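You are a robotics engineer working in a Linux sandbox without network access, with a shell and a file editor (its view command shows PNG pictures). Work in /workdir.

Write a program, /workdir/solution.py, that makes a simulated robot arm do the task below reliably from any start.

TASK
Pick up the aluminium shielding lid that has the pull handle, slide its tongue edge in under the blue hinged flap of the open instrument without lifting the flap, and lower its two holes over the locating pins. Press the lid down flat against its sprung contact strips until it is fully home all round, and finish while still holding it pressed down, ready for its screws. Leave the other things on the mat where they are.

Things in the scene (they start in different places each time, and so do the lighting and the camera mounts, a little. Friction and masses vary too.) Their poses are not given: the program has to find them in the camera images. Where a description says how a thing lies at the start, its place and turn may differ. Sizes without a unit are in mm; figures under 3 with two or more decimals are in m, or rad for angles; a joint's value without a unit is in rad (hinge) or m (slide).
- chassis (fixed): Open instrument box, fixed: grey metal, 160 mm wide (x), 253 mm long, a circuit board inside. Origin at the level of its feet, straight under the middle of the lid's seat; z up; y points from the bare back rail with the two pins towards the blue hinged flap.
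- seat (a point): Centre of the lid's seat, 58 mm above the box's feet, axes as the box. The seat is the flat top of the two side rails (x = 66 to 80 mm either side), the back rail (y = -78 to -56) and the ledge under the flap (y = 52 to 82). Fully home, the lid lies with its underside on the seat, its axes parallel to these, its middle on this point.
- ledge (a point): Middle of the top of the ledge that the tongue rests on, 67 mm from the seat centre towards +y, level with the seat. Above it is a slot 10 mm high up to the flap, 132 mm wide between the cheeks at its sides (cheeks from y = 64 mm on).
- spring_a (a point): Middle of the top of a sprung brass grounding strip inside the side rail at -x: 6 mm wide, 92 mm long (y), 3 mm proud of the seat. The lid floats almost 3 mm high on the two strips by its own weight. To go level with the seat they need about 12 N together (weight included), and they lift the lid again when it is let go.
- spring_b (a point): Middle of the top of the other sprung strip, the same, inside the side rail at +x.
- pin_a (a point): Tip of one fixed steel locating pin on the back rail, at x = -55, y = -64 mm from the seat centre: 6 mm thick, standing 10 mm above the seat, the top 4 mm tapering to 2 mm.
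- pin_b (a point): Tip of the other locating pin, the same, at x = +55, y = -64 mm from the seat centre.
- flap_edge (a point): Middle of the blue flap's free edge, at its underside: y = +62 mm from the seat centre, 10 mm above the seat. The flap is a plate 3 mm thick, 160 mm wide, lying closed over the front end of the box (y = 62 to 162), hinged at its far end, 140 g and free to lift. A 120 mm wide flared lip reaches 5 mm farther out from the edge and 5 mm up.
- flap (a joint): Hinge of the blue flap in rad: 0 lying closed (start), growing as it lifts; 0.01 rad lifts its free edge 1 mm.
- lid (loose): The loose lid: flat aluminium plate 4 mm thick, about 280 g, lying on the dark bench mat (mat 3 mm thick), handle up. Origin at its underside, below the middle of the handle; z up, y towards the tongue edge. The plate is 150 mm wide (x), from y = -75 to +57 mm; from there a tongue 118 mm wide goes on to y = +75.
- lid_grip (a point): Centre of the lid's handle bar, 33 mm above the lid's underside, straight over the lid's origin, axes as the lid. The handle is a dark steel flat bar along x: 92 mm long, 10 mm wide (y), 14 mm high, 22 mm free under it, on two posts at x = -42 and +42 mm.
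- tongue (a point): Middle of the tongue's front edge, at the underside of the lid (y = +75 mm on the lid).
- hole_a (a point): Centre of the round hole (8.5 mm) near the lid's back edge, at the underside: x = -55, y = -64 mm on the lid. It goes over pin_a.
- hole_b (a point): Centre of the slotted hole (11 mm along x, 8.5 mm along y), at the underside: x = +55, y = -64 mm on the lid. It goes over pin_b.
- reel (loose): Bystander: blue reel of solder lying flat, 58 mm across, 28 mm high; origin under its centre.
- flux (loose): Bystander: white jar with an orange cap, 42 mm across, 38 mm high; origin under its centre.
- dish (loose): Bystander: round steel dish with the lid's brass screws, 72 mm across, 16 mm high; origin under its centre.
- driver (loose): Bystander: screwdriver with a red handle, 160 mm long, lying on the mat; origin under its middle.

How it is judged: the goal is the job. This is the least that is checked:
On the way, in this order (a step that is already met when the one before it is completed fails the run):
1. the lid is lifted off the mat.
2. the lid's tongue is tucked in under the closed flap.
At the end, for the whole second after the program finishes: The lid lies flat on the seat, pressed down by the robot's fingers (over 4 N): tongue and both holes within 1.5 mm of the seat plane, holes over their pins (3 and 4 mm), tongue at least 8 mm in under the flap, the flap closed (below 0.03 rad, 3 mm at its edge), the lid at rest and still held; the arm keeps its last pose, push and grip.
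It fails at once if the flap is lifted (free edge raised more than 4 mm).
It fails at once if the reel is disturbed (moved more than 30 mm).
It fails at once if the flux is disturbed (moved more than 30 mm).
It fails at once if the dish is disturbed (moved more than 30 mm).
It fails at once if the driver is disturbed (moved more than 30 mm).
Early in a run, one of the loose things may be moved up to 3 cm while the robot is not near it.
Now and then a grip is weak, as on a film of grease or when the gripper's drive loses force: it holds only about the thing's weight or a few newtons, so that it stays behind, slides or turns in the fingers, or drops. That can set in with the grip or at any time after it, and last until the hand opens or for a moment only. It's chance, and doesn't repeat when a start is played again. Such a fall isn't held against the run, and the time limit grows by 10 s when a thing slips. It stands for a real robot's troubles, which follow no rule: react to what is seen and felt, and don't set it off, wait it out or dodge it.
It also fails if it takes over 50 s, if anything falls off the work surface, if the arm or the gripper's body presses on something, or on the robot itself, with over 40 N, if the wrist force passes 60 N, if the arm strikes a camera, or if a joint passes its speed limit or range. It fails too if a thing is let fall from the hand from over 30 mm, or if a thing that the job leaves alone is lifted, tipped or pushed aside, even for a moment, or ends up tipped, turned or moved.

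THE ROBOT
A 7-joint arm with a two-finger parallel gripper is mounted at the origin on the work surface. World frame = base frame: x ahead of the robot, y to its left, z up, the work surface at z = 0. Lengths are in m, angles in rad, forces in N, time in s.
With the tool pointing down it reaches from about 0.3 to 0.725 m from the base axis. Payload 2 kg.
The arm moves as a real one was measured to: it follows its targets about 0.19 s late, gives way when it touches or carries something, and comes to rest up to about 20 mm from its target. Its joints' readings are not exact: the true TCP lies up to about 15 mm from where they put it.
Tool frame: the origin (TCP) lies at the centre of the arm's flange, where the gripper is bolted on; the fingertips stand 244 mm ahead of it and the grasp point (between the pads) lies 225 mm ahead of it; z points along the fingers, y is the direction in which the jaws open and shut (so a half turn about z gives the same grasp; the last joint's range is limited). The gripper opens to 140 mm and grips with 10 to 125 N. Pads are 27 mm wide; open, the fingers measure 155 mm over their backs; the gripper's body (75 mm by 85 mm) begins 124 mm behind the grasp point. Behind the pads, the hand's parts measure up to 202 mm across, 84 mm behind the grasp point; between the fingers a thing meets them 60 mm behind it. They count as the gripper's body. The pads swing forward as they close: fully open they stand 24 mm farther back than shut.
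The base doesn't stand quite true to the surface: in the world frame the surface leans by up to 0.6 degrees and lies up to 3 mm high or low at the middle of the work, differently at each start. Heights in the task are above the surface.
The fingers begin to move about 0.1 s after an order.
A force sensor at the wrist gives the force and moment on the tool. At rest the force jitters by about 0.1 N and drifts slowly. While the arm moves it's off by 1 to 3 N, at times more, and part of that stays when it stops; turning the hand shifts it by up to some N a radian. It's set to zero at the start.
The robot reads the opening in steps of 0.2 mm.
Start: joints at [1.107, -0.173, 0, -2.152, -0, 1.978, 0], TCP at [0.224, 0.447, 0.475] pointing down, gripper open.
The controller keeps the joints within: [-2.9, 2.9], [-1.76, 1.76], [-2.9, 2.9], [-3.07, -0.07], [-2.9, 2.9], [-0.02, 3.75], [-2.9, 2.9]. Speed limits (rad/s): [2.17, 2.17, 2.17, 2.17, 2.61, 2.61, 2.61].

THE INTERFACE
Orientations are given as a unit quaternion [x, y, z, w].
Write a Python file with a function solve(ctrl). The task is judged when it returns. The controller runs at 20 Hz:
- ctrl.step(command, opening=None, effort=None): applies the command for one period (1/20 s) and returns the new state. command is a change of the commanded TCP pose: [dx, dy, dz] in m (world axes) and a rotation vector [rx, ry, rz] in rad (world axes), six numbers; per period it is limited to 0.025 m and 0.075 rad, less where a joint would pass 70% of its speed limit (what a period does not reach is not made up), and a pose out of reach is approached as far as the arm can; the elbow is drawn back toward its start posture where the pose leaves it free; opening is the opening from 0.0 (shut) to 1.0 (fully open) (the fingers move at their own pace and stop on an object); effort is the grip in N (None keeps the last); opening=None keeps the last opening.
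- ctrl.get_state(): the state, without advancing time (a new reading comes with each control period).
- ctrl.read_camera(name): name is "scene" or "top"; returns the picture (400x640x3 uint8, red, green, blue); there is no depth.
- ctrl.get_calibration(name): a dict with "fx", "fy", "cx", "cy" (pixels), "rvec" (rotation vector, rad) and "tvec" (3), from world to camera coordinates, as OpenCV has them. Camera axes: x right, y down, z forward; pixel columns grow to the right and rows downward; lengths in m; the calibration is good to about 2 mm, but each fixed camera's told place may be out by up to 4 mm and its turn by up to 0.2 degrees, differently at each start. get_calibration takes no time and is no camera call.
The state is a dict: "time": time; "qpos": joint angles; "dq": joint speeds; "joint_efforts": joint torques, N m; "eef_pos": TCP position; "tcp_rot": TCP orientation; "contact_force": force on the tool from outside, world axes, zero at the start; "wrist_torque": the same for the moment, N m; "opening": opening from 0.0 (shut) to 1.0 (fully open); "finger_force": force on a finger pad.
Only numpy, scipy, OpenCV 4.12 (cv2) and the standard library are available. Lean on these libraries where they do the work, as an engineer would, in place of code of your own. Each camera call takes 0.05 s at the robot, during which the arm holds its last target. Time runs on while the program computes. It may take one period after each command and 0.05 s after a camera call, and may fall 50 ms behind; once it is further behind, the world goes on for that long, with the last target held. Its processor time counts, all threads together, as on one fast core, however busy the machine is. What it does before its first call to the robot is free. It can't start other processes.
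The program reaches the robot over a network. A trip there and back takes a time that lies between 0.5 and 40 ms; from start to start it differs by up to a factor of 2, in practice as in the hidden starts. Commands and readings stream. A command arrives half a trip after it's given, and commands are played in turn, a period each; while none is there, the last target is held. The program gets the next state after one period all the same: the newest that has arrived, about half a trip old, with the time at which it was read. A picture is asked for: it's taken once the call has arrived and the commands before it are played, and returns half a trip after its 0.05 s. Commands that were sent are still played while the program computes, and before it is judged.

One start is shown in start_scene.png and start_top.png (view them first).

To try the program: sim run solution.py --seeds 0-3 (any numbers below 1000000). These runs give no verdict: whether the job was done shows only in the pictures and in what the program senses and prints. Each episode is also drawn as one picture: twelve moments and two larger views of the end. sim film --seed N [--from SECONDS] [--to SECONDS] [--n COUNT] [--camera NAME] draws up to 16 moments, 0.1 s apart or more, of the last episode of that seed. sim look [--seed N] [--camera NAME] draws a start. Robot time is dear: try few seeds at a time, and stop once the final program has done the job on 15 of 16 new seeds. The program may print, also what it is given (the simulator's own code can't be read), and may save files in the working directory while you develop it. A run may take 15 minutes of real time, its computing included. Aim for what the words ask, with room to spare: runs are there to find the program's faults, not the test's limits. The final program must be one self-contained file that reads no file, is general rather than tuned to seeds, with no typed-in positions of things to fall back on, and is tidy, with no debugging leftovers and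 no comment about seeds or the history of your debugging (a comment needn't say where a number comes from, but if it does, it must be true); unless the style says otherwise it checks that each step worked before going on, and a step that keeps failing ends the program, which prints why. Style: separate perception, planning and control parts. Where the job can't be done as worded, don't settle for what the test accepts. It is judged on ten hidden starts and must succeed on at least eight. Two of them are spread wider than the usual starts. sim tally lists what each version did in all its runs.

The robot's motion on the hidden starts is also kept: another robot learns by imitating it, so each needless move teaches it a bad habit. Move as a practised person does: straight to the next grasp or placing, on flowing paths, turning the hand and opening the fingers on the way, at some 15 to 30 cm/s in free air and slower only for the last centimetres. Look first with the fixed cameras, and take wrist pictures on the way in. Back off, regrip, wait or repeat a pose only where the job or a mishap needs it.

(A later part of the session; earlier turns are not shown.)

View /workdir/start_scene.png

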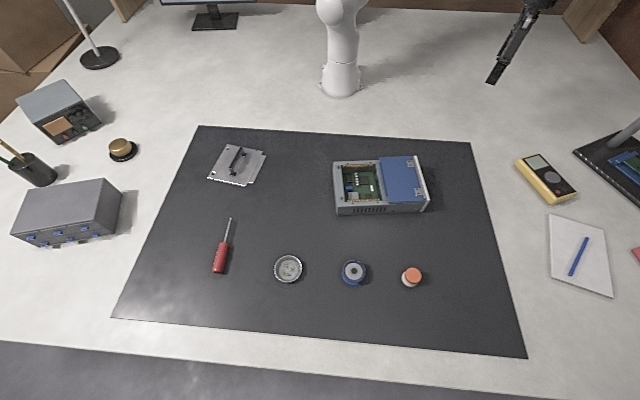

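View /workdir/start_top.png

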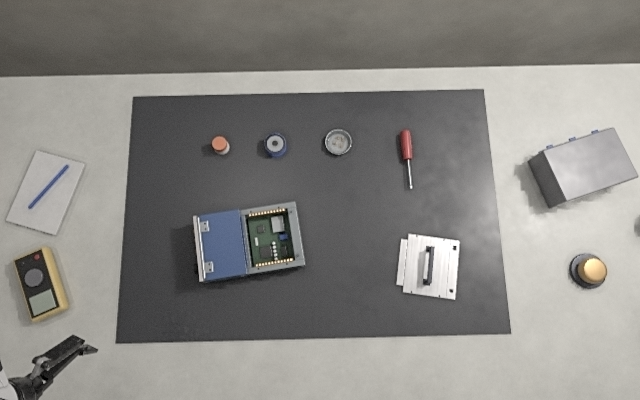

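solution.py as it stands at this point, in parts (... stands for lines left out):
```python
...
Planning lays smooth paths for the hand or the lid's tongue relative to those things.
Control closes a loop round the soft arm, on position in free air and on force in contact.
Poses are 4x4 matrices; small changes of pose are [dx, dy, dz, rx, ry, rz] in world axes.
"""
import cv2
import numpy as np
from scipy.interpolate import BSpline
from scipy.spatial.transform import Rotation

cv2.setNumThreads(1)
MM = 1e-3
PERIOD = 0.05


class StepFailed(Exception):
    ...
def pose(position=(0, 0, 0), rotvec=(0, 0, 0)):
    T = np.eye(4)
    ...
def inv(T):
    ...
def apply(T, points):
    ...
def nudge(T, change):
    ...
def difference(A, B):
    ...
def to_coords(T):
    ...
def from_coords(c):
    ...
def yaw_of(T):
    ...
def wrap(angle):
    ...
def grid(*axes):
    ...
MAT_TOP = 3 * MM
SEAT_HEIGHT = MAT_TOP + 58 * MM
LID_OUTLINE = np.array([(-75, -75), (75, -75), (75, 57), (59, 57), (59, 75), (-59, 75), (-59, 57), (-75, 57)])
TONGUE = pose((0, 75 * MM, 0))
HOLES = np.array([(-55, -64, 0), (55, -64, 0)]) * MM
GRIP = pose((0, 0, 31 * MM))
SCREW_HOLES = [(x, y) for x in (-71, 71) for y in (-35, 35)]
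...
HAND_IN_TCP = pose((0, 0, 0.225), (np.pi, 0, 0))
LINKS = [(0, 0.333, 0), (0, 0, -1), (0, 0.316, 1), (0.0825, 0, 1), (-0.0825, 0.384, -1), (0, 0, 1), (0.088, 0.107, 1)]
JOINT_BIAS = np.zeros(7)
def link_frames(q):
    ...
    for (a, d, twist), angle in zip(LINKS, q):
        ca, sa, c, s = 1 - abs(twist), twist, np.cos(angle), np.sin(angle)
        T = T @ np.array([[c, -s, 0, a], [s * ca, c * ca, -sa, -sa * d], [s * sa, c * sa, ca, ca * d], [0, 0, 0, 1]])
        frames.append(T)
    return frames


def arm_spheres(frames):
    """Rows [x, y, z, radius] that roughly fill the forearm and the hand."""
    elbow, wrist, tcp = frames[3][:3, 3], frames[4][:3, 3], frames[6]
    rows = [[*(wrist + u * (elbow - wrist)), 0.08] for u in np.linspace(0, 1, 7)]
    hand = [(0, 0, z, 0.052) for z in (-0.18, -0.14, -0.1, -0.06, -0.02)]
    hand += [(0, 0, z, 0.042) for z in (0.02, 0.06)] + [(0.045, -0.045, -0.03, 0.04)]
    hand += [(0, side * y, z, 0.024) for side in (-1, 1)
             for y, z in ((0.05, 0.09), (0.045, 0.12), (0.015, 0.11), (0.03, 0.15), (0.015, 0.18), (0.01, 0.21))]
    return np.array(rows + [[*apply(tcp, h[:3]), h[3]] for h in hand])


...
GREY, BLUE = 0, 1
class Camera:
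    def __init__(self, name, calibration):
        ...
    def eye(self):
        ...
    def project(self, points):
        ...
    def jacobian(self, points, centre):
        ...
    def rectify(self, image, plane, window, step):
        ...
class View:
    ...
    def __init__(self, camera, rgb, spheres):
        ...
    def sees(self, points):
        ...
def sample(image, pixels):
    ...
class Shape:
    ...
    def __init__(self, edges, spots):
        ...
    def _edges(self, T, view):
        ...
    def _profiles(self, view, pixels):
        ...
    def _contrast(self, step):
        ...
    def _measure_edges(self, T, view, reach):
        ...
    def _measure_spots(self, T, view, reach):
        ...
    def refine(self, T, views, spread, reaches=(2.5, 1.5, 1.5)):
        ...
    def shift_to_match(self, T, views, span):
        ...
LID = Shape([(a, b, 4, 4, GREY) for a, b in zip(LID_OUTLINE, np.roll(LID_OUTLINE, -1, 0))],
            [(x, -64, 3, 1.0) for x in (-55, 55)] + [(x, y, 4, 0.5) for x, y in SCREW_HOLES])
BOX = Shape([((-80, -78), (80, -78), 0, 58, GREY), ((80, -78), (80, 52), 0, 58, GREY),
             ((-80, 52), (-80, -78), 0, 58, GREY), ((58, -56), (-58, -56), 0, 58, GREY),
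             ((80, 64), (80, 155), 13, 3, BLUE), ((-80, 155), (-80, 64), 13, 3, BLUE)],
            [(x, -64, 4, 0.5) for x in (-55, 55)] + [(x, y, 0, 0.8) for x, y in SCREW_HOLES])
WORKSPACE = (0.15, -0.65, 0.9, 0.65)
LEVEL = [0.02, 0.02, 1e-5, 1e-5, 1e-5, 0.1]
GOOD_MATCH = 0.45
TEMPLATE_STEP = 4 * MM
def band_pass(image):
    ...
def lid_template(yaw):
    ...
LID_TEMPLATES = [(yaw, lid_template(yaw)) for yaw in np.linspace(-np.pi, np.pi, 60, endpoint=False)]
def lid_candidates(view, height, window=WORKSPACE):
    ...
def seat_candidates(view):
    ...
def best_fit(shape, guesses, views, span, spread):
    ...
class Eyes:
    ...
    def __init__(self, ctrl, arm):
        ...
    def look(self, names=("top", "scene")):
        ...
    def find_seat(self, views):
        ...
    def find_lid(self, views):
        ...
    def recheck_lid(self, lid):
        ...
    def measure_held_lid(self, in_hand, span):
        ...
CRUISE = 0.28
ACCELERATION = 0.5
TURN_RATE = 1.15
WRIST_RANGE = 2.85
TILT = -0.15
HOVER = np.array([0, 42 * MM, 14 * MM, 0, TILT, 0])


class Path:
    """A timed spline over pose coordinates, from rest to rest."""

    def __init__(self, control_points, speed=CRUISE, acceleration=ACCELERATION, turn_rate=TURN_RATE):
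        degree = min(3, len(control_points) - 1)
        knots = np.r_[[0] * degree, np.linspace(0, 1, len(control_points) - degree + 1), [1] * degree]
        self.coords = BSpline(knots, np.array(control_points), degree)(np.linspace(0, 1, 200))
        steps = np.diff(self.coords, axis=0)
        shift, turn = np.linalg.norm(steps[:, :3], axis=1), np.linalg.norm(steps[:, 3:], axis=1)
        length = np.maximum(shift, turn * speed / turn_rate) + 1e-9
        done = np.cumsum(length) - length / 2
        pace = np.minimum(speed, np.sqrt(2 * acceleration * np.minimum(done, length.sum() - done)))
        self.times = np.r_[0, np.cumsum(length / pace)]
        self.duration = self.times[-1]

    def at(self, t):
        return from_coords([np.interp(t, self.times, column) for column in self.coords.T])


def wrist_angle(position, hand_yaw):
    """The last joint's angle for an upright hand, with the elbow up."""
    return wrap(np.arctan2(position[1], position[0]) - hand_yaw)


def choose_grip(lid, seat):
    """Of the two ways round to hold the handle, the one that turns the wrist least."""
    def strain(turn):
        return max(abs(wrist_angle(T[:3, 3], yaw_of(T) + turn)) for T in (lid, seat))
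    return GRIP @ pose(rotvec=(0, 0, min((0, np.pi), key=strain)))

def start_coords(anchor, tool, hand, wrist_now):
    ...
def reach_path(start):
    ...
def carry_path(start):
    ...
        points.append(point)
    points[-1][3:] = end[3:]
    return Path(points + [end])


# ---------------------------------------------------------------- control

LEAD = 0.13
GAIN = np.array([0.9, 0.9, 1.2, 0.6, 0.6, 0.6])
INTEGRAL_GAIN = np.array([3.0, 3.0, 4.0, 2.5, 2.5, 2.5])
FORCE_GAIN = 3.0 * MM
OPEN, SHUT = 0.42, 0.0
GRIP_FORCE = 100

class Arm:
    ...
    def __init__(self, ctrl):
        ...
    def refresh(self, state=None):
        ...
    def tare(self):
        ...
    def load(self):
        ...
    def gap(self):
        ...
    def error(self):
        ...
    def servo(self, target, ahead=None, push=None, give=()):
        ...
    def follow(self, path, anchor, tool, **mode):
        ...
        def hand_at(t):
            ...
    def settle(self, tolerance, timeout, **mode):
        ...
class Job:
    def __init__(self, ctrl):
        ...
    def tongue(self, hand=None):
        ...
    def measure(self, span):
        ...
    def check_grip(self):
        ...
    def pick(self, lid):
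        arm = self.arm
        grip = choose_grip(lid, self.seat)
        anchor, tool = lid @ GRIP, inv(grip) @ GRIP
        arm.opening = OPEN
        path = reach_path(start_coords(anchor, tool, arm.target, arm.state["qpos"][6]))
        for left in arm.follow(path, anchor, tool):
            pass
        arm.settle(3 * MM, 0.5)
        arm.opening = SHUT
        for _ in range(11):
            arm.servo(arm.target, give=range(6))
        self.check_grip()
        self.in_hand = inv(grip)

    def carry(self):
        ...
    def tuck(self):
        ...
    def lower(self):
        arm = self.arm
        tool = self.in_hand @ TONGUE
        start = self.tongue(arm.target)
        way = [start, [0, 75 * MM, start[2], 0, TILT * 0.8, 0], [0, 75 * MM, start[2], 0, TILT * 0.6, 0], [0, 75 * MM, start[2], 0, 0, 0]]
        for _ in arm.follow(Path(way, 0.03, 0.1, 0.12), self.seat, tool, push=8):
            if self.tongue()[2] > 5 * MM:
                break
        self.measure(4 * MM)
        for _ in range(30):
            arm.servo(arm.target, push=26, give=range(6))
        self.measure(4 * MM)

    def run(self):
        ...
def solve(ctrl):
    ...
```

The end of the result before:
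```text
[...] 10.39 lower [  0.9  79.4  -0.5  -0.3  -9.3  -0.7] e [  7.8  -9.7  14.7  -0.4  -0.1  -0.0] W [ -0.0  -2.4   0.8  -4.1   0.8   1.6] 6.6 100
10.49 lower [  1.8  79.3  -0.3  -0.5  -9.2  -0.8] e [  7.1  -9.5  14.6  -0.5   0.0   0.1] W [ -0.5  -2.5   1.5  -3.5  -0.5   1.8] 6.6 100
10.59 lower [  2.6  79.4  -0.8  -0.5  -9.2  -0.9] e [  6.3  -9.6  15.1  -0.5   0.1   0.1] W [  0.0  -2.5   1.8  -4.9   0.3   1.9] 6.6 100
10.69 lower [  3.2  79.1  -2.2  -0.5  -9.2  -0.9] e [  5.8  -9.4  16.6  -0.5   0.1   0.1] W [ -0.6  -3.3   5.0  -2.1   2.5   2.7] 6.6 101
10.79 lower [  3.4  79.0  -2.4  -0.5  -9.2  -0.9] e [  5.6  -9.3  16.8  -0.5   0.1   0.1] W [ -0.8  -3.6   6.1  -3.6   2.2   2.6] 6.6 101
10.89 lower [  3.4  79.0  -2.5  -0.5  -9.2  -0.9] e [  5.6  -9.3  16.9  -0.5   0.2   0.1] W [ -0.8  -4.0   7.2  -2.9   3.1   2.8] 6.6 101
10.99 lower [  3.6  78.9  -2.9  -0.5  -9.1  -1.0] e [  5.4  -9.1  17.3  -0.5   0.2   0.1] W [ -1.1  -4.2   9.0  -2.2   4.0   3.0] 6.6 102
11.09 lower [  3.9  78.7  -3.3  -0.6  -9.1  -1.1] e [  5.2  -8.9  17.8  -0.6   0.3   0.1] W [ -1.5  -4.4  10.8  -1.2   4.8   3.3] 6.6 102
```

```bash
cd /workdir; cat > sid.py <<'E'
import pickle
from solution import *
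from scipy.optimize import least_squares
np.set_printoptions(precision=3,suppress=True,linewidth=200)
def rows(seq):
    t=np.array([s['time'] for c,s in seq]);U=[];Y=[]
    for c,s in seq:
        h=link_frames(s['qpos'])[-1]@HAND_IN_TCP
        f=lambda T:np.r_[np.hypot(T[0,3],T[1,3]),.5*np.arctan2(T[1,3],T[0,3]),T[2,3],(pose(rotvec=(0,0,-np.arctan2(T[1,3],T[0,3])))[:3,:3]@T[:3,2])[:2],yaw_of(T)]
        U.append(f(c));Y.append(f(h))
    return t,np.array(U),np.array(Y)
cal,log,*_=pickle.load(open('data/e1_0.pkl','rb'));d=pickle.load(open('data/run0.pkl','rb'))
A=[(T@HAND_IN_TCP,s) for tag,T,s in log];B=[(l['command'],l['s']) for l in d['log']]
cut=lambda S,a,b:rows([x for x in S if a<=x[1]['time']<=b])
segs=[(cut(A,0,6.5),0),(cut(A,10.8,27),1),(cut(B,0,3.6),0),(cut(B,5.2,6.8),1)]
def sim(p,t,u,y0,load):
    w,lag,delay,fr,sag=p;h=.005;T=np.arange(t[0],t[-1]+h,h);uu=np.interp(T-delay,t-.05,u);x=y0;v=0;o=[]
    for c in uu:
        v+=h*w*w*(c-x-sag*load);dv=h*w*w*fr;v=np.sign(v)*max(abs(v)-dv,0)/(1+h*w*w*lag);x+=h*v;o.append(x)
    return np.interp(t,T,o)
for ax,n in enumerate(['r','tan','z','tilt_r','tilt_t','yaw']):
    res=lambda p:np.concatenate([sim(p,t,U[:,ax],Y[0,ax],l)-Y[:,ax] for (t,U,Y),l in segs])
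    r=least_squares(res,[8,.13,.05,.003,.001],x_scale=[1,.01,.01,.001,.001],diff_step=1e-2,bounds=([2,0,0,0,-.03],[40,.4,.2,.03,.03]))
    print(n,r.x*[1,1,1,1e3,1e3],'rms',np.std(r.fun)*1e3)
E
python3 sid.py
```

```text
r [16.637  0.111  0.186  4.724  0.25 ] rms 1.986851774244717
tan [ 9.192  0.122  0.126  4.11  -2.643] rms 3.1399917955917163
z [ 8.125  0.139  0.126  0.381 10.046] rms 2.401824399030456
tilt_r [ 15.862   0.004   0.183  20.039 -15.393] rms 8.989124290124554
tilt_t [27.971  0.276  0.095 17.19  -7.537] rms 7.137966349047527
yaw [ 22.508   0.081   0.2     4.48  -19.875] rms 5.855131082595749
```

```bash
cd /workdir; which gcc cc; cat > dyn.py <<'E'
import pickle
from solution import link_frames,difference,HAND_IN_TCP,inv,apply
import numpy as np
m=[4.970684,0.646926,3.228604,3.587895,1.225946,1.666555,0.735522]
com=np.array([[0.003875,0.002081,-0.04762],[-0.003141,-0.02872,0.003495],[0.027518,0.039252,-0.066502],[-0.05317,0.104419,0.027454],[-0.011953,0.041065,-0.038437],[0.060149,-0.014117,-0.010517],[0.010517,-0.004252,0.061597-.107]])
I=np.array([[.7,.71,.009],[.008,.028,.026],[.037,.036,.011],[.026,.02,.028],[.036,.029,.009],[.002,.004,.005],[.0125,.01,.005]])
def jac(fr,p,n=7):
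    Z=np.array([f[:3,2] for f in fr]);O=np.array([f[:3,3] for f in fr]);J=np.r_[np.cross(Z,p-O).T,Z.T];J[:,n:]=0;return J
def model(q,load=0):
    fr=link_frames(q);M=np.zeros((7,7));g=np.zeros(7)
    bodies=[(i,m[i],com[i],I[i]) for i in range(7)]+[(6,1.05,[0,0,.07],[.004,.004,.002])]+([(6,.28,[0,0,.25],[5e-4,5e-4,1e-3])] if load else [])
    for i,mm,c,ii in bodies:
        J=jac(fr,apply(fr[i],c),i+1);R=fr[i][:3,:3];M+=mm*J[:3].T@J[:3]+J[3:].T@R@np.diag(ii)@R.T@J[3:];g+=mm*9.81*J[2]
    return M,g,jac(fr,fr[6][:3,3]),jac(fr,apply(fr[6],[0,0,.225])),fr
def ik(q,T):
    for _ in range(4):
        fr=link_frames(q);q=q+np.linalg.pinv(jac(fr,fr[6][:3,3]))@difference(T,fr[6])
    return q
E
cat > sid2.py <<'E'
from dyn import *
from scipy.optimize import least_squares
np.set_printoptions(precision=3,suppress=True,linewidth=200)
cal,log,*_=pickle.load(open('data/e1_0.pkl','rb'));d=pickle.load(open('data/run0.pkl','rb'))
A=[(T,s) for tag,T,s in log];B=[(l['command']@inv(HAND_IN_TCP),l['s']) for l in d['log']]
h=.01;segs=[]
for S,a,b,load in((A,0,6.5,0),(A,9.9,17,1),(A,23.5,27,1),(B,0,3.6,0),(B,5.35,6.8,1)):
    t=np.array([s['time'] for _,s in S]);Q=np.array([s['qpos'] for _,s in S]);qi=lambda tt,X=Q:np.array([np.interp(tt,t,x) for x in X.T]).T
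    QC=np.array([ik(qi(s['time']+.25),T) for T,s in S]);k=(t>=a)&(t<=b);tt=t[k]
    T=np.arange(tt[0],tt[-1]+h,h);mod=[model(q,load) for q in qi(T)]
    M,g,J,JH=[np.array([x[i] for x in mod]) for i in range(4)]
    V=np.gradient(qi(T),h,axis=0)
    segs.append(dict(t=t,QC=QC,tt=tt,Q=Q[k],T=T,M=M,J=J,JH=JH,load=load,v0=[s['dq'] for _,s in S if s['time']>=a][0]))
KQ=np.array([40,30,50,25,35,25,10.]);DQ=np.array([4,6,5,5,3,2,1.])
def unpack(p): return p[0]*KQ,np.r_[[p[1]*750]*3,[p[2]*15]*3],p[3:10]*DQ,np.r_[[p[10]*37]*3,[p[11]*2]*3],p[12:19],p[19],p[20],p[21:28]
def sim(p,s):
    kq,kx,dq,dx,fr,arm,delay,bias=unpack(p);J=s['J'];JT=J.transpose(0,2,1)
    K=JT*kx@J+np.diag(kq);D=JT*dx@J+np.diag(dq);M=s['M']+arm*np.eye(7)
    qc=np.array([np.interp(s['T']-delay,s['t']-.05,x) for x in s['QC'].T]).T
    ext=-s['JH'][:,2]*2.75*s['load']+bias;q=s['Q'][0].copy();v=s['v0'].copy();o=[]
    for i in range(len(qc)):
        o.append(q);A=M[i]+h*D[i];b=M[i]@v+h*(K[i]@(qc[i]-q)+ext[i])
        for _ in range(2): v=np.linalg.solve(A+np.diag(h*fr/np.sqrt(v*v+.004**2)),b)
        q=q+h*v
    o=np.array(o);i=np.round((s['tt']-s['T'][0])/h).astype(int).clip(0,len(o)-1)
    return np.einsum('nij,nj->ni',s['JH'][i],o[i]-s['Q'])*[1,1,1,.15,.15,.15]*1e3
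p0=np.r_[1,1,1,np.ones(7),1,1,np.ones(7)*.5,.1,.06,np.zeros(7)]
res=lambda p:np.r_[np.concatenate([sim(p,s).ravel() for s in segs]),(p-p0)*3]
print(np.std(res(p0)))
r=least_squares(res,p0,x_scale=np.r_[np.ones(19),.1,.03,np.ones(7)],bounds=(np.r_[np.zeros(21),-np.ones(7)*2],np.inf),max_nfev=25)
for x in unpack(r.x):print(x)
for s in segs:print(np.sqrt((sim(r.x,s)**2).mean(0)))
pickle.dump(unpack(r.x),open('data/dyn.pkl','wb'))
E
time OMP_NUM_THREADS=1 python3 sid2.py
```

```text
11.198237876460565
[35.81  26.857 44.762 22.381 31.334 22.381  8.952]
[359.708 359.708 359.708  16.138  16.138  16.138]
[5.896 6.327 5.363 4.661 2.291 2.028 0.76 ]
[34.709 34.709 34.709  2.251  2.251  2.251]
[0.794 1.099 0.791 0.972 0.857 0.767 0.571]
9.779076370424945e-37
0.1283677652133399
[-0.03   0.892  0.112 -0.559  0.094  0.204 -0.069]
[0.354 0.571 0.566 0.267 0.194 0.134]
[0.448 0.425 0.375 0.271 0.331 0.187]
[0.54  0.784 0.759 0.197 0.217 0.521]
[0.842 0.616 0.834 0.454 0.222 0.189]
[1.295 0.768 1.173 0.199 0.23  0.289]
which: no gcc in (/usr/local/sbin:/usr/local/bin:/usr/sbin:/usr/bin:/sbin:/bin)
which: no cc in (/usr/local/sbin:/usr/local/bin:/usr/sbin:/usr/bin:/sbin:/bin)

real	0m41.921s
user	0m41.731s
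sys	0m0.135s
```

```bash
cd /workdir; cat > fake.py <<'E'
from dyn import *
from solution import nudge,Rotation
class Fake:
    def __init__(s,seed=0,spread=.2):
        r=np.random.default_rng(seed);s.r=r
        s.kq,s.kx,s.dq,s.dx,s.fr,_,s.delay,s.bias=pickle.load(open('data/dyn.pkl','rb'))
        s.fr=s.fr*(1+spread*r.uniform(-1,1,7));s.delay+=-.025+r.uniform(-.02,.02);s.bias=s.bias*.5+r.normal(0,.15,7)
        s.q0=np.array([1.107,-.173,0,-2.152,0,1.978,0]);s.q=s.q0.copy();s.v=np.zeros(7);s.qc=s.q0.copy();s.T=link_frames(s.q)[6]
        s.t=0;s.hist=[(-9,s.qc)];s.load=0;s.F=np.zeros(3);s.contact=None
    def get_state(s):
        return dict(time=s.t,qpos=s.q.copy(),dq=s.v.copy(),contact_force=s.F+s.r.normal(0,.15,3),wrist_torque=np.zeros(3),opening=.05)
    def step(s,c,**k):
        s.T=nudge(s.T,c);fr=link_frames(s.qc);J=jac(fr,fr[6][:3,3]);N=np.eye(7)-np.linalg.pinv(J)@J
        s.qc=ik(s.qc+N@(np.eye(7)[2]*-s.qc[2]*.25),s.T);s.hist.append((s.t,s.qc));return s.wait(.05)
    def wait(s,d):
        M,g,J,JH,fr=model(s.q,s.load);K=J.T*s.kx@J+np.diag(s.kq);D=J.T*s.dx@J+np.diag(s.dq);h=.005;q1=s.q.copy();H=fr[6]@HAND_IN_TCP
        for _ in range(round(d/h)):
            qc=next(q for t,q in reversed(s.hist) if t<=s.t-s.delay);ext=s.bias-JH[2]*2.75*s.load;s.F=np.array([0,0,-2.75*s.load])
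            if s.contact:
                w=s.contact(nudge(H,JH@(s.q-q1)),JH@s.v);ext=ext+JH.T@w;s.F=s.F+w[:3]
            A=M+h*D;b=M@s.v+h*(K@(qc-s.q)+ext)
            for _ in range(2):s.v=np.linalg.solve(A+np.diag(h*s.fr/np.sqrt(s.v**2+.004**2)),b)
            s.q=s.q+h*s.v;s.t+=h
        return s.get_state()
E
python3 - <<'E'
import re
s=open('solution.py').read()
a=s.index('class Path:');b=s.index('def wrist_angle')
s=s[:a]+'''class Path:
    """A timed spline over pose coordinates, from rest to rest, smoothed so as not to set the arm swinging."""

    def __init__(self, control_points, speed=CRUISE, acceleration=ACCELERATION, turn_rate=TURN_RATE, smoothing=0.4):
        degree = min(3, len(control_points) - 1)
        knots = np.r_[[0] * degree, np.linspace(0, 1, len(control_points) - degree + 1), [1] * degree]
        coords = BSpline(knots, np.array(control_points), degree)(np.linspace(0, 1, 300))
        steps = np.diff(coords, axis=0)
        shift, turn = np.linalg.norm(steps[:, :3], axis=1), np.linalg.norm(steps[:, 3:], axis=1)
        length = np.maximum(shift, turn * speed / turn_rate) + 1e-9
        done = np.cumsum(length) - length / 2
        left = length.sum() - done
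        pace = np.minimum(speed, np.sqrt(2 * acceleration * np.minimum(done, left / 2)))
        times = smoothing / 2 + np.r_[0, np.cumsum(length / pace)]
        self.duration = times[-1] + smoothing / 2
        self.times = np.arange(0, self.duration + 0.01, 0.01)
        timed = np.column_stack([np.interp(self.times, times, column) for column in coords.T])
        self.coords = uniform_filter1d(timed, round(smoothing / 0.02) * 2 + 1, axis=0, mode="nearest")

    def at(self, t):
        return from_coords([np.interp(t, self.times, column) for column in self.coords.T])


'''+s[b:]
s=s.replace("from scipy.spatial","from scipy.ndimage import uniform_filter1d\nfrom scipy.spatial")
a=s.index('LEAD = 0.13');b=s.index('class Job')
s=s[:a]+'''# The arm's response, fitted to its recorded motion: it is a set of soft, damped springs with dry friction.
DELAY = 0.11
JOINT_STIFFNESS = np.array([36, 27, 45, 22, 31, 22, 9.0])
JOINT_DAMPING = np.array([5.9, 6.3, 5.4, 4.7, 2.3, 2.0, 0.8])
JOINT_FRICTION = np.array([0.8, 1.1, 0.8, 0.95, 0.85, 0.75, 0.55])
TCP_STIFFNESS = np.repeat([360, 16.0], 3)
TCP_DAMPING = np.repeat([35, 2.2], 3)
HAND_MASS = np.repeat([5.0, 0.02], 3)
LID_WEIGHT = 2.75

CLOSING_RATE = 2.5
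TRIM_RATE = 1.2
SLIP_SPEED = 0.012
FORCE_RATE = 2.0
OPEN, SHUT = 0.42, 0.0
GRIP_FORCE = 100


class Arm:
    """Servos the hand frame; left to itself the arm lags, sags and sticks by many millimetres."""

    def __init__(self, ctrl):
        self.ctrl = ctrl
        self.opening = None
        self.payload = 0.0
        self.refresh()
        self.command = self.target = self.hand
        self.trim = np.zeros(6)
        self.zero = np.zeros(6)
        self.recent = [self.wrench]

    def refresh(self, state=None):
        self.state = state = state or self.ctrl.get_state()
        self.time = state["time"]
        self.frames = link_frames(state["qpos"] + JOINT_BIAS)
        self.hand = self.frames[-1] @ HAND_IN_TCP
        force = np.array(state["contact_force"])
        moment = state["wrist_torque"] + np.cross(self.frames[-1][:3, 3] - self.hand[:3, 3], force)
        self.wrench = np.r_[force, moment]

    def tare(self):
        self.zero = np.mean(self.recent, 0)

    @property
    def load(self):
        """Force and moment (about the grasp point) from outside since the last tare."""
        return np.mean(self.recent[-2:], 0) - self.zero

    @property
    def gap(self):
        return self.state["opening"] * 0.140

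    @property
    def error(self):
        return difference(self.target, self.hand)

    def _lead(self, velocity, acceleration, creep, force):
        """How far the command must stand from the hand to move it so and to exert force."""
        at_hand, at_tcp = (jacobian(self.frames, T[:3, 3]) for T in (self.hand, self.frames[-1]))
        to_joints = np.linalg.pinv(at_hand)
        stiffness = at_tcp.T * TCP_STIFFNESS @ at_tcp + np.diag(JOINT_STIFFNESS)
        damping = at_tcp.T * TCP_DAMPING @ at_tcp + np.diag(JOINT_DAMPING)
        torque = damping @ to_joints @ velocity + at_hand.T @ force
        torque += at_tcp.T @ (HAND_MASS * (at_tcp @ to_joints @ acceleration))
        torque += 0.85 * JOINT_FRICTION * np.tanh(to_joints @ (velocity + creep) / SLIP_SPEED)
        return at_hand @ np.linalg.solve(stiffness, torque)

    def servo(self, motion=None, push=None, give=()):
        """One period along motion(dt), or at the last target.

        With push, height yields to that downward force. Along the axes in give, errors are left alone.
        """
        motion = motion or (lambda dt, held=self.target: held)
        self.target, ahead, window = motion(0), motion(DELAY), 0.1
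        into, onward = difference(ahead, motion(DELAY - window)), difference(motion(DELAY + window), ahead)
        error = self.error
        error[list(give)] = 0
        force = np.array([0, 0, self.payload, 0, 0, 0])
        rate = TRIM_RATE * error
        if push is not None:
            force[2] -= push
            error[2] = rate[2] = FORCE_RATE * MM * np.clip(self.load[2] - push, -8, 8)
        self.trim += rate * PERIOD
        lead = self._lead((into + onward) / (2 * window), (onward - into) / window ** 2, CLOSING_RATE * error, force)
        to_tcp = inv(HAND_IN_TCP)
        step = difference(nudge(ahead, lead + self.trim) @ to_tcp, self.command @ to_tcp)
        step[:3] /= max(1, np.linalg.norm(step[:3]) / 0.024)
        step[3:] /= max(1, np.linalg.norm(step[3:]) / 0.072)
        self.command = nudge(self.command @ to_tcp, step) @ HAND_IN_TCP
        self.refresh(self.ctrl.step(step, opening=self.opening, effort=GRIP_FORCE))
        self.recent = self.recent[-5:] + [self.wrench]
        self.target = motion(PERIOD)

    def follow(self, path, anchor, tool, **mode):
        """Move tool (a pose in the hand) along a path in the anchor's frame; yields the time left."""
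        t, to_hand = -DELAY, inv(tool)
        while t < path.duration - PERIOD:
            before = self.time
            self.servo(lambda dt: anchor @ path.at(t + dt) @ to_hand, **mode)
            yield path.duration - t
            t += np.clip(self.time - before, PERIOD / 2, 2 * PERIOD)

    def settle(self, tolerance, timeout, **mode):
        end = self.time + timeout
        while self.time < end and np.linalg.norm(self.error * [1, 1, 1, 0.07, 0.07, 0.07]) > tolerance:
            self.servo(**mode)


'''+s[b:]
s=s.replace('''def arm_spheres''','''def jacobian(frames, point):
    axes, origins = np.array(frames)[:, :3, 2], np.array(frames)[:, :3, 3]
    return np.vstack([np.cross(axes, point - origins).T, axes.T])


def arm_spheres''')
s=s.replace("arm.servo(arm.target, ","arm.servo(")
open('solution.py','w').write(s)
E
cat > tune.py <<'E'
import solution as S,sys
from solution import *
from fake import Fake
np.set_printoptions(precision=1,suppress=True,linewidth=200,floatmode='fixed')
U=np.array([1e3,1e3,1e3,57.3,57.3,57.3])
CASES=[((.508,-.242,-.66),(.541,.11,.05)),((.52,-.36,1.5),(.533,-.02,-.29)),((.45,-.377,1.2),(.638,.083,-.21)),((.489,-.412,-1.385),(.555,.205,.168))]
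def trial(i,verbose=0):
    (lx,ly,lt),(bx,by,bt)=CASES[i%4];f=Fake(i);a=Arm(f);lid=pose((lx,ly,.003),(0,0,lt));seat=pose((bx,by,.061),(0,0,bt));out=[]
    def run(path,anchor,tool,last=1.):
        E=[]
        for left in a.follow(path,anchor,tool):
            E.append([left,*a.error*U])
            if verbose and len(E)%2:print("%.2f"%a.time,a.hand[:3,3]*1e3,a.error*U)
        E=np.array(E);n=np.linalg.norm(E[:,1:4],axis=1);out.extend([n.max(),n[E[:,0]<last].max(),n[-1],np.linalg.norm(E[-1,4:])])
    g=choose_grip(lid,seat);tool=inv(g)@GRIP
    run(reach_path(start_coords(lid@GRIP,tool,a.target,0)),lid@GRIP,tool)
    for _ in range(8):a.servo()
    f.load=1;a.payload=2.75;ih=inv(g)
    run(carry_path(start_coords(seat,ih,a.target,f.q[6])),seat,ih)
    for _ in range(4):a.servo()
    run(Path([HOVER+[.004,0,.003,.02,0,0],[0,.048,.008,0,TILT,0],[0,.056,.003,0,TILT,0],[0,.075,.001,0,TILT,0]],.04,.15),seat,ih@TONGUE)
    run(Path([[0,.075,.001,0,TILT,0],[0,.075,.001,0,0,0]],.03,.1,.12),seat,ih@TONGUE)
    return out+[a.time]
if __name__=='__main__':
    for kw in eval(sys.argv[1]):
        old={k:getattr(S,k) for k in kw};S.__dict__.update(kw)
        print(kw,np.mean([trial(i) for i in range(4)],0));S.__dict__.update(old)
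E
export OMP_NUM_THREADS=1; time python3 tune.py "[{},dict(HAND_MASS=np.repeat([3,.02],3)),dict(HAND_MASS=np.repeat([7,.02],3)),dict(TRIM_RATE=.5),dict(TRIM_RATE=2),dict(CLOSING_RATE=1),dict(CLOSING_RATE=5),dict(SLIP_SPEED=.03),dict(DELAY=.14),dict(DELAY=.09)]"; python3 -c "
from tune import *;trial(0,1)"
```

```text
{} [ 7.3  6.3  2.0  0.2  7.2  4.8  1.7  0.4  5.7  1.7  0.9  0.1  2.8  1.6  0.7  0.1 12.4]
{'HAND_MASS': array([3.0, 3.0, 3.0, 0.0, 0.0, 0.0])} [ 7.9  7.5  2.0  0.2 10.6  5.8  2.0  0.4  5.8  1.6  0.9  0.1  2.8  1.5  0.8  0.1 12.4]
{'HAND_MASS': array([7.0, 7.0, 7.0, 0.0, 0.0, 0.0])} [ 7.2  6.0  2.1  0.3  6.2  4.4  1.6  0.4  5.5  1.9  0.9  0.1  2.8  1.7  0.7  0.1 12.4]
{'TRIM_RATE': 0.5} [ 7.8  5.8  2.9  0.2  7.8  4.8  1.6  0.3  5.9  1.6  0.8  0.2  2.5  2.0  0.9  0.2 12.4]
{'TRIM_RATE': 2} [ 7.3  5.9  0.9  0.2  8.4  5.2  1.9  0.4  5.7  1.6  0.7  0.1  3.0  1.3  0.7  0.1 12.4]
{'CLOSING_RATE': 1} [ 7.5  6.3  2.4  0.3  7.2  5.1  2.4  0.5  5.9  2.2  1.3  0.2  3.2  1.7  0.9  0.1 12.4]
{'CLOSING_RATE': 5} [ 7.0  6.3  1.3  0.2  7.2  4.8  1.1  0.4  5.8  2.1  0.8  0.1  2.4  1.5  0.6  0.1 12.4]
{'SLIP_SPEED': 0.03} [ 7.2  6.2  2.0  0.3  7.1  4.8  2.0  0.5  6.1  2.1  1.3  0.3  4.0  2.8  1.1  0.2 12.4]
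{'DELAY': 0.14} [ 7.2  6.7  2.5  0.2  6.3  3.6  2.9  0.4  6.6  1.6  1.6  0.1  2.5  1.5  0.7  0.1 12.6]
{'DELAY': 0.09} [ 9.7  9.7  4.0  0.3 10.7  6.7  3.0  0.8  5.2  1.7  0.6  0.1  3.0  1.6  0.8  0.1 12.4]
0.05 [223.6 446.9 249.6] [-0.0  0.0  0.0  0.0  0.0 -0.0]
0.15 [223.6 446.7 249.5] [-0.0  0.0  0.2  0.0 -0.0 -0.0]
0.25 [223.9 445.5 248.8] [ 0.4 -0.3  0.7  0.1 -0.0 -0.2]
0.35 [225.3 442.1 247.8] [ 0.6 -0.8  1.4  0.2 -0.1 -0.4]
0.45 [228.3 435.5 246.7] [ 0.6 -1.5  1.9  0.3 -0.2 -0.8]
0.55 [233.2 424.8 245.6] [ 0.6 -2.6  2.0  0.4 -0.2 -1.1]
0.65 [239.9 409.6 244.6] [ 0.5 -3.5  1.7  0.4 -0.2 -1.3]
0.75 [248.1 390.1 243.6] [ 0.7 -4.3  1.1  0.4 -0.2 -1.4]
0.85 [257.2 367.2 242.6] [ 1.2 -4.6  0.3  0.3 -0.2 -1.4]
0.95 [267.0 342.0 241.4] [ 1.8 -4.4 -0.6  0.2 -0.2 -1.4]
1.05 [277.0 315.6 239.9] [ 2.3 -3.9 -1.2 -0.0 -0.2 -1.3]
1.15 [287.2 289.1 238.2] [ 2.8 -3.2 -1.6 -0.2 -0.1 -1.1]
1.25 [297.5 262.7 236.2] [ 3.2 -2.5 -1.8 -0.3 -0.1 -1.0]
1.35 [307.9 236.3 234.0] [ 3.4 -1.9 -1.7 -0.4 -0.1 -0.8]
1.45 [318.3 210.0 231.7] [ 3.7 -1.5 -1.6 -0.4 -0.1 -0.7]
1.55 [328.5 184.1 229.4] [ 4.1 -1.4 -1.5 -0.4 -0.1 -0.5]
1.65 [339.6 159.1 227.0] [ 3.7 -2.2 -1.2 -0.5 -0.0 -0.4]
1.75 [350.7 134.1 224.5] [ 3.3 -2.9 -1.1 -0.6  0.2 -0.2]
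1.85 [360.8 108.7 222.8] [ 3.8 -3.3 -1.7 -0.6  0.4  0.0]
1.95 [371.1  83.6 220.1] [ 4.2 -4.1 -1.4 -0.6  0.5  0.2]
2.05 [382.3  58.5 217.9] [ 3.6 -4.7 -1.7 -0.4  0.5  0.4]
2.15 [394.3  32.6 215.7] [ 2.2 -4.6 -2.0 -0.1  0.4  0.5]
2.25 [406.2   5.7 213.0] [ 1.0 -3.5 -2.0  0.2  0.3  0.6]
2.35 [417.6 -21.9 210.0] [ 0.2 -1.6 -1.9  0.6  0.2  0.6]
2.45 [428.4 -50.3 206.7] [-0.0  1.0 -1.7  0.9  0.1  0.4]
2.55 [438.8 -79.1 203.1] [ 0.2  4.2 -1.6  1.3 -0.1  0.1]
2.65 [ 448.8 -104.5  199.1] [ 0.8  4.0 -1.4  1.0 -0.3  0.1]
2.75 [ 459.2 -128.2  194.5] [ 0.9  2.1 -1.4  0.4 -0.4  0.1]
2.85 [ 469.6 -153.2  189.2] [ 1.0  1.8 -1.6  0.1 -0.4 -0.2]
2.95 [ 479.7 -178.4  182.4] [ 1.2  2.2 -2.0  0.1 -0.4 -0.3]
3.05 [ 489.2 -202.0  173.1] [ 1.2  2.7 -2.5  0.1 -0.5 -0.3]
3.15 [ 497.7 -222.1  160.0] [ 0.6  3.7 -2.8  0.1 -0.6 -0.1]
3.25 [ 504.4 -237.0  143.0] [-0.7  5.4 -2.5  0.1 -0.6  0.1]
3.35 [ 508.6 -246.0  123.1] [-1.9  7.0 -1.2  0.1 -0.5  0.3]
3.45 [ 510.7 -249.8  102.6] [-2.8  8.1  0.5  0.0 -0.4  0.5]
3.55 [ 511.9 -249.3   84.1] [-3.9  7.3  1.9 -0.0 -0.2  0.5]
3.65 [ 512.8 -246.7   68.7] [-4.8  4.7  2.8 -0.1 -0.1  0.3]
3.75 [ 513.1 -244.2   56.3] [-5.1  2.2  3.1 -0.1  0.1  0.1]
3.85 [ 512.8 -243.1   46.6] [-4.8  1.1  3.1 -0.1  0.1  0.0]
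3.95 [ 511.9 -243.3   39.4] [-3.9  1.3  3.3 -0.1  0.1  0.1]
4.05 [ 510.8 -243.9   34.5] [-2.8  1.9  3.5 -0.1  0.1  0.2]
4.15 [ 510.0 -244.2   31.7] [-2.0  2.2  3.7 -0.1  0.1  0.2]
4.25 [ 509.3 -243.8   30.9] [-1.3  1.8  3.4 -0.1  0.1  0.2]
4.35 [ 509.2 -243.1   31.0] [-1.2  1.1  3.0 -0.1  0.1  0.2]
4.80 [ 509.1 -242.2   32.5] [-1.1  0.2  1.5 -0.1  0.2  0.2]
4.90 [ 507.9 -241.8   31.7] [ 0.1 -0.2  2.3 -0.2  0.1  0.2]
5.00 [ 508.3 -241.9   32.6] [-0.3 -0.1  2.4 -0.1  0.1  0.1]
5.10 [ 509.5 -242.4   35.3] [-1.5  0.4  2.7 -0.0  0.3  0.1]
5.20 [ 510.7 -242.8   40.5] [-2.7  0.9  3.8  0.1  0.5  0.1]
5.30 [ 511.4 -242.9   49.5] [-3.4  1.1  5.5  0.1  0.5  0.1]
5.40 [ 512.0 -242.3   63.6] [-3.9  1.2  7.2  0.0  0.5  0.1]
5.50 [ 512.6 -239.0   82.4] [-4.2  1.1  8.1 -0.2  0.4  0.2]
5.60 [ 513.0 -230.6  103.6] [-3.5  1.7  7.0 -0.4  0.4  0.5]
5.70 [ 512.1 -216.4  123.4] [-0.8  3.0  4.0 -0.6  0.3  0.8]
5.80 [ 512.9 -196.3  139.6] [ 0.9  4.8 -0.6 -0.7  0.2  1.0]
5.90 [ 514.9 -170.9  149.6] [ 1.9  6.0 -4.9 -0.7  0.2  1.2]
6.00 [ 517.6 -143.1  153.6] [ 2.2  6.3 -7.2 -0.4  0.3  1.2]
6.10 [ 520.4 -115.0  153.8] [ 2.6  6.4 -7.1 -0.1  0.2  1.1]
6.20 [522.9 -86.5 152.3] [ 3.0  5.8 -5.7  0.0  0.1  0.9]
6.30 [525.0 -58.8 150.6] [ 3.7  4.9 -4.6  0.1  0.0  0.7]
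6.40 [526.8 -32.9 149.1] [ 4.5  4.1 -4.2  0.1 -0.1  0.5]
6.50 [527.8  -9.3 146.1] [ 5.8  3.4 -3.0  0.1 -0.2  0.3]
6.60 [530.9  12.0 143.4] [ 4.6  2.2 -2.6  0.1 -0.3  0.0]
6.70 [534.6  31.3 140.3] [ 2.6  0.3 -2.7  0.1 -0.4 -0.2]
6.80 [537.5  48.2 136.6] [ 1.3 -1.8 -2.5  0.1 -0.5 -0.4]
6.90 [539.6  62.0 132.1] [ 0.3 -3.6 -2.1  0.0 -0.5 -0.5]
7.00 [541.2  72.5 127.4] [-0.4 -4.8 -1.3  0.0 -0.5 -0.6]
7.10 [541.9  79.7 122.6] [-0.4 -5.3 -0.0  0.1 -0.4 -0.7]
7.20 [542.1  84.1 118.6] [-0.1 -5.4  1.2  0.1 -0.4 -0.6]
7.30 [542.5  86.2 116.1] [-0.3 -5.1  1.9  0.1 -0.3 -0.6]
7.40 [543.1  86.0 115.3] [-0.7 -3.9  1.8  0.2 -0.2 -0.5]
7.50 [543.8  84.2 115.6] [-1.4 -1.7  1.3  0.2 -0.1 -0.3]
7.75 [544.4  81.3 116.4] [3.3 1.5 3.5 0.2 0.0 1.1]
7.85 [544.7  82.1 116.8] [3.1 0.7 3.0 0.2 0.0 0.9]
7.95 [547.2  83.3 118.9] [ 0.4 -0.4  0.8  0.2  0.2  0.4]
8.05 [549.2  84.3 120.4] [-1.9 -1.0 -1.3  0.1  0.4  0.1]
8.15 [548.9  85.4 120.0] [-2.3 -1.1 -2.2  0.1  0.4 -0.2]
8.25 [547.8  87.2 118.4] [-2.3 -1.2 -2.5  0.1  0.2 -0.5]
8.35 [546.4  89.6 116.0] [-2.0 -1.2 -2.4  0.2  0.1 -0.7]
8.45 [545.0  92.5 113.3] [-1.6 -1.1 -1.9  0.2 -0.0 -0.7]
8.55 [544.0  95.6 110.6] [-1.4 -1.0 -1.3  0.2 -0.1 -0.7]
8.65 [543.1  98.9 108.3] [-1.1 -0.7 -0.6  0.2 -0.1 -0.6]
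8.75 [542.4 102.2 106.5] [-0.8 -0.3 -0.0  0.1 -0.1 -0.5]
8.85 [541.6 105.4 105.2] [-0.3  0.1  0.4  0.1 -0.1 -0.4]
8.95 [541.1 108.4 104.4] [-0.1  0.3  0.5  0.1 -0.1 -0.3]
9.05 [541.1 111.1 104.1] [-0.2  0.2  0.3  0.1 -0.1 -0.3]
9.15 [541.2 113.3 104.0] [-0.3 -0.0  0.1  0.1 -0.0 -0.2]
9.25 [541.1 114.7 104.0] [-0.3 -0.2 -0.1  0.1  0.0 -0.2]
9.35 [541.1 115.3 104.0] [-0.3 -0.2 -0.1  0.1  0.0 -0.2]
9.45 [541.1 115.2 104.0] [-0.4  0.2 -0.1  0.1  0.0 -0.1]
9.55 [541.2 114.9 104.0] [-0.5  0.6 -0.1  0.1  0.0 -0.1]
9.65 [541.3 114.6 104.0] [-0.6  0.9 -0.1  0.1  0.0 -0.0]
9.75 [541.3 114.5 103.9] [-0.6  0.9 -0.1  0.1  0.0  0.0]
9.85 [541.2 114.6 103.8] [-0.5  0.8 -0.1  0.1  0.0  0.1]
9.95 [541.1 114.7 103.5] [-0.3  0.4 -0.1  0.2  0.0  0.3]
10.05 [540.9 114.9 102.9] [-0.2 -0.1 -0.1  0.2 -0.0  0.4]
10.15 [540.8 115.2 102.0] [-0.1 -0.8  0.1  0.3 -0.0  0.4]
10.25 [540.7 115.4 100.9] [ 0.1 -1.4  0.3  0.3 -0.1  0.3]
10.35 [540.7 115.3  99.9] [ 0.1 -1.8  0.5  0.2 -0.1  0.3]
10.45 [540.7 114.8  99.0] [ 0.1 -1.8  0.6  0.2 -0.1  0.2]
10.55 [540.8 114.0  98.1] [ 0.1 -1.4  0.6  0.1 -0.1  0.2]
10.65 [540.9 113.2  97.3] [ 0.0 -1.0  0.6  0.1 -0.1  0.2]
10.75 [540.9 112.5  96.5] [-0.0 -0.8  0.5  0.1 -0.1  0.1]
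10.85 [541.0 112.0  95.6] [-0.0 -0.7  0.5  0.1 -0.1  0.1]
10.95 [541.0 111.6  94.8] [-0.0 -0.6  0.5  0.0 -0.0  0.1]
11.05 [541.0 111.3  94.1] [-0.0 -0.6  0.5 -0.0 -0.0  0.1]
11.15 [541.1 110.9  93.4] [-0.1 -0.5  0.5 -0.0 -0.0  0.1]
11.25 [541.1 110.6  93.0] [-0.1 -0.3  0.5 -0.1 -0.0  0.1]
11.35 [541.2 110.2  92.8] [-0.2 -0.1  0.4 -0.1 -0.0  0.1]
11.45 [541.2 110.0  92.8] [-0.2  0.1  0.3 -0.1 -0.0  0.1]
11.55 [541.3 109.8  92.8] [-0.3  0.2  0.2 -0.1 -0.0  0.1]
11.65 [541.3 109.7  92.9] [-0.3  0.3  0.1 -0.0  0.0  0.1]

real	0m36.993s
user	0m36.783s
sys	0m0.116s
```

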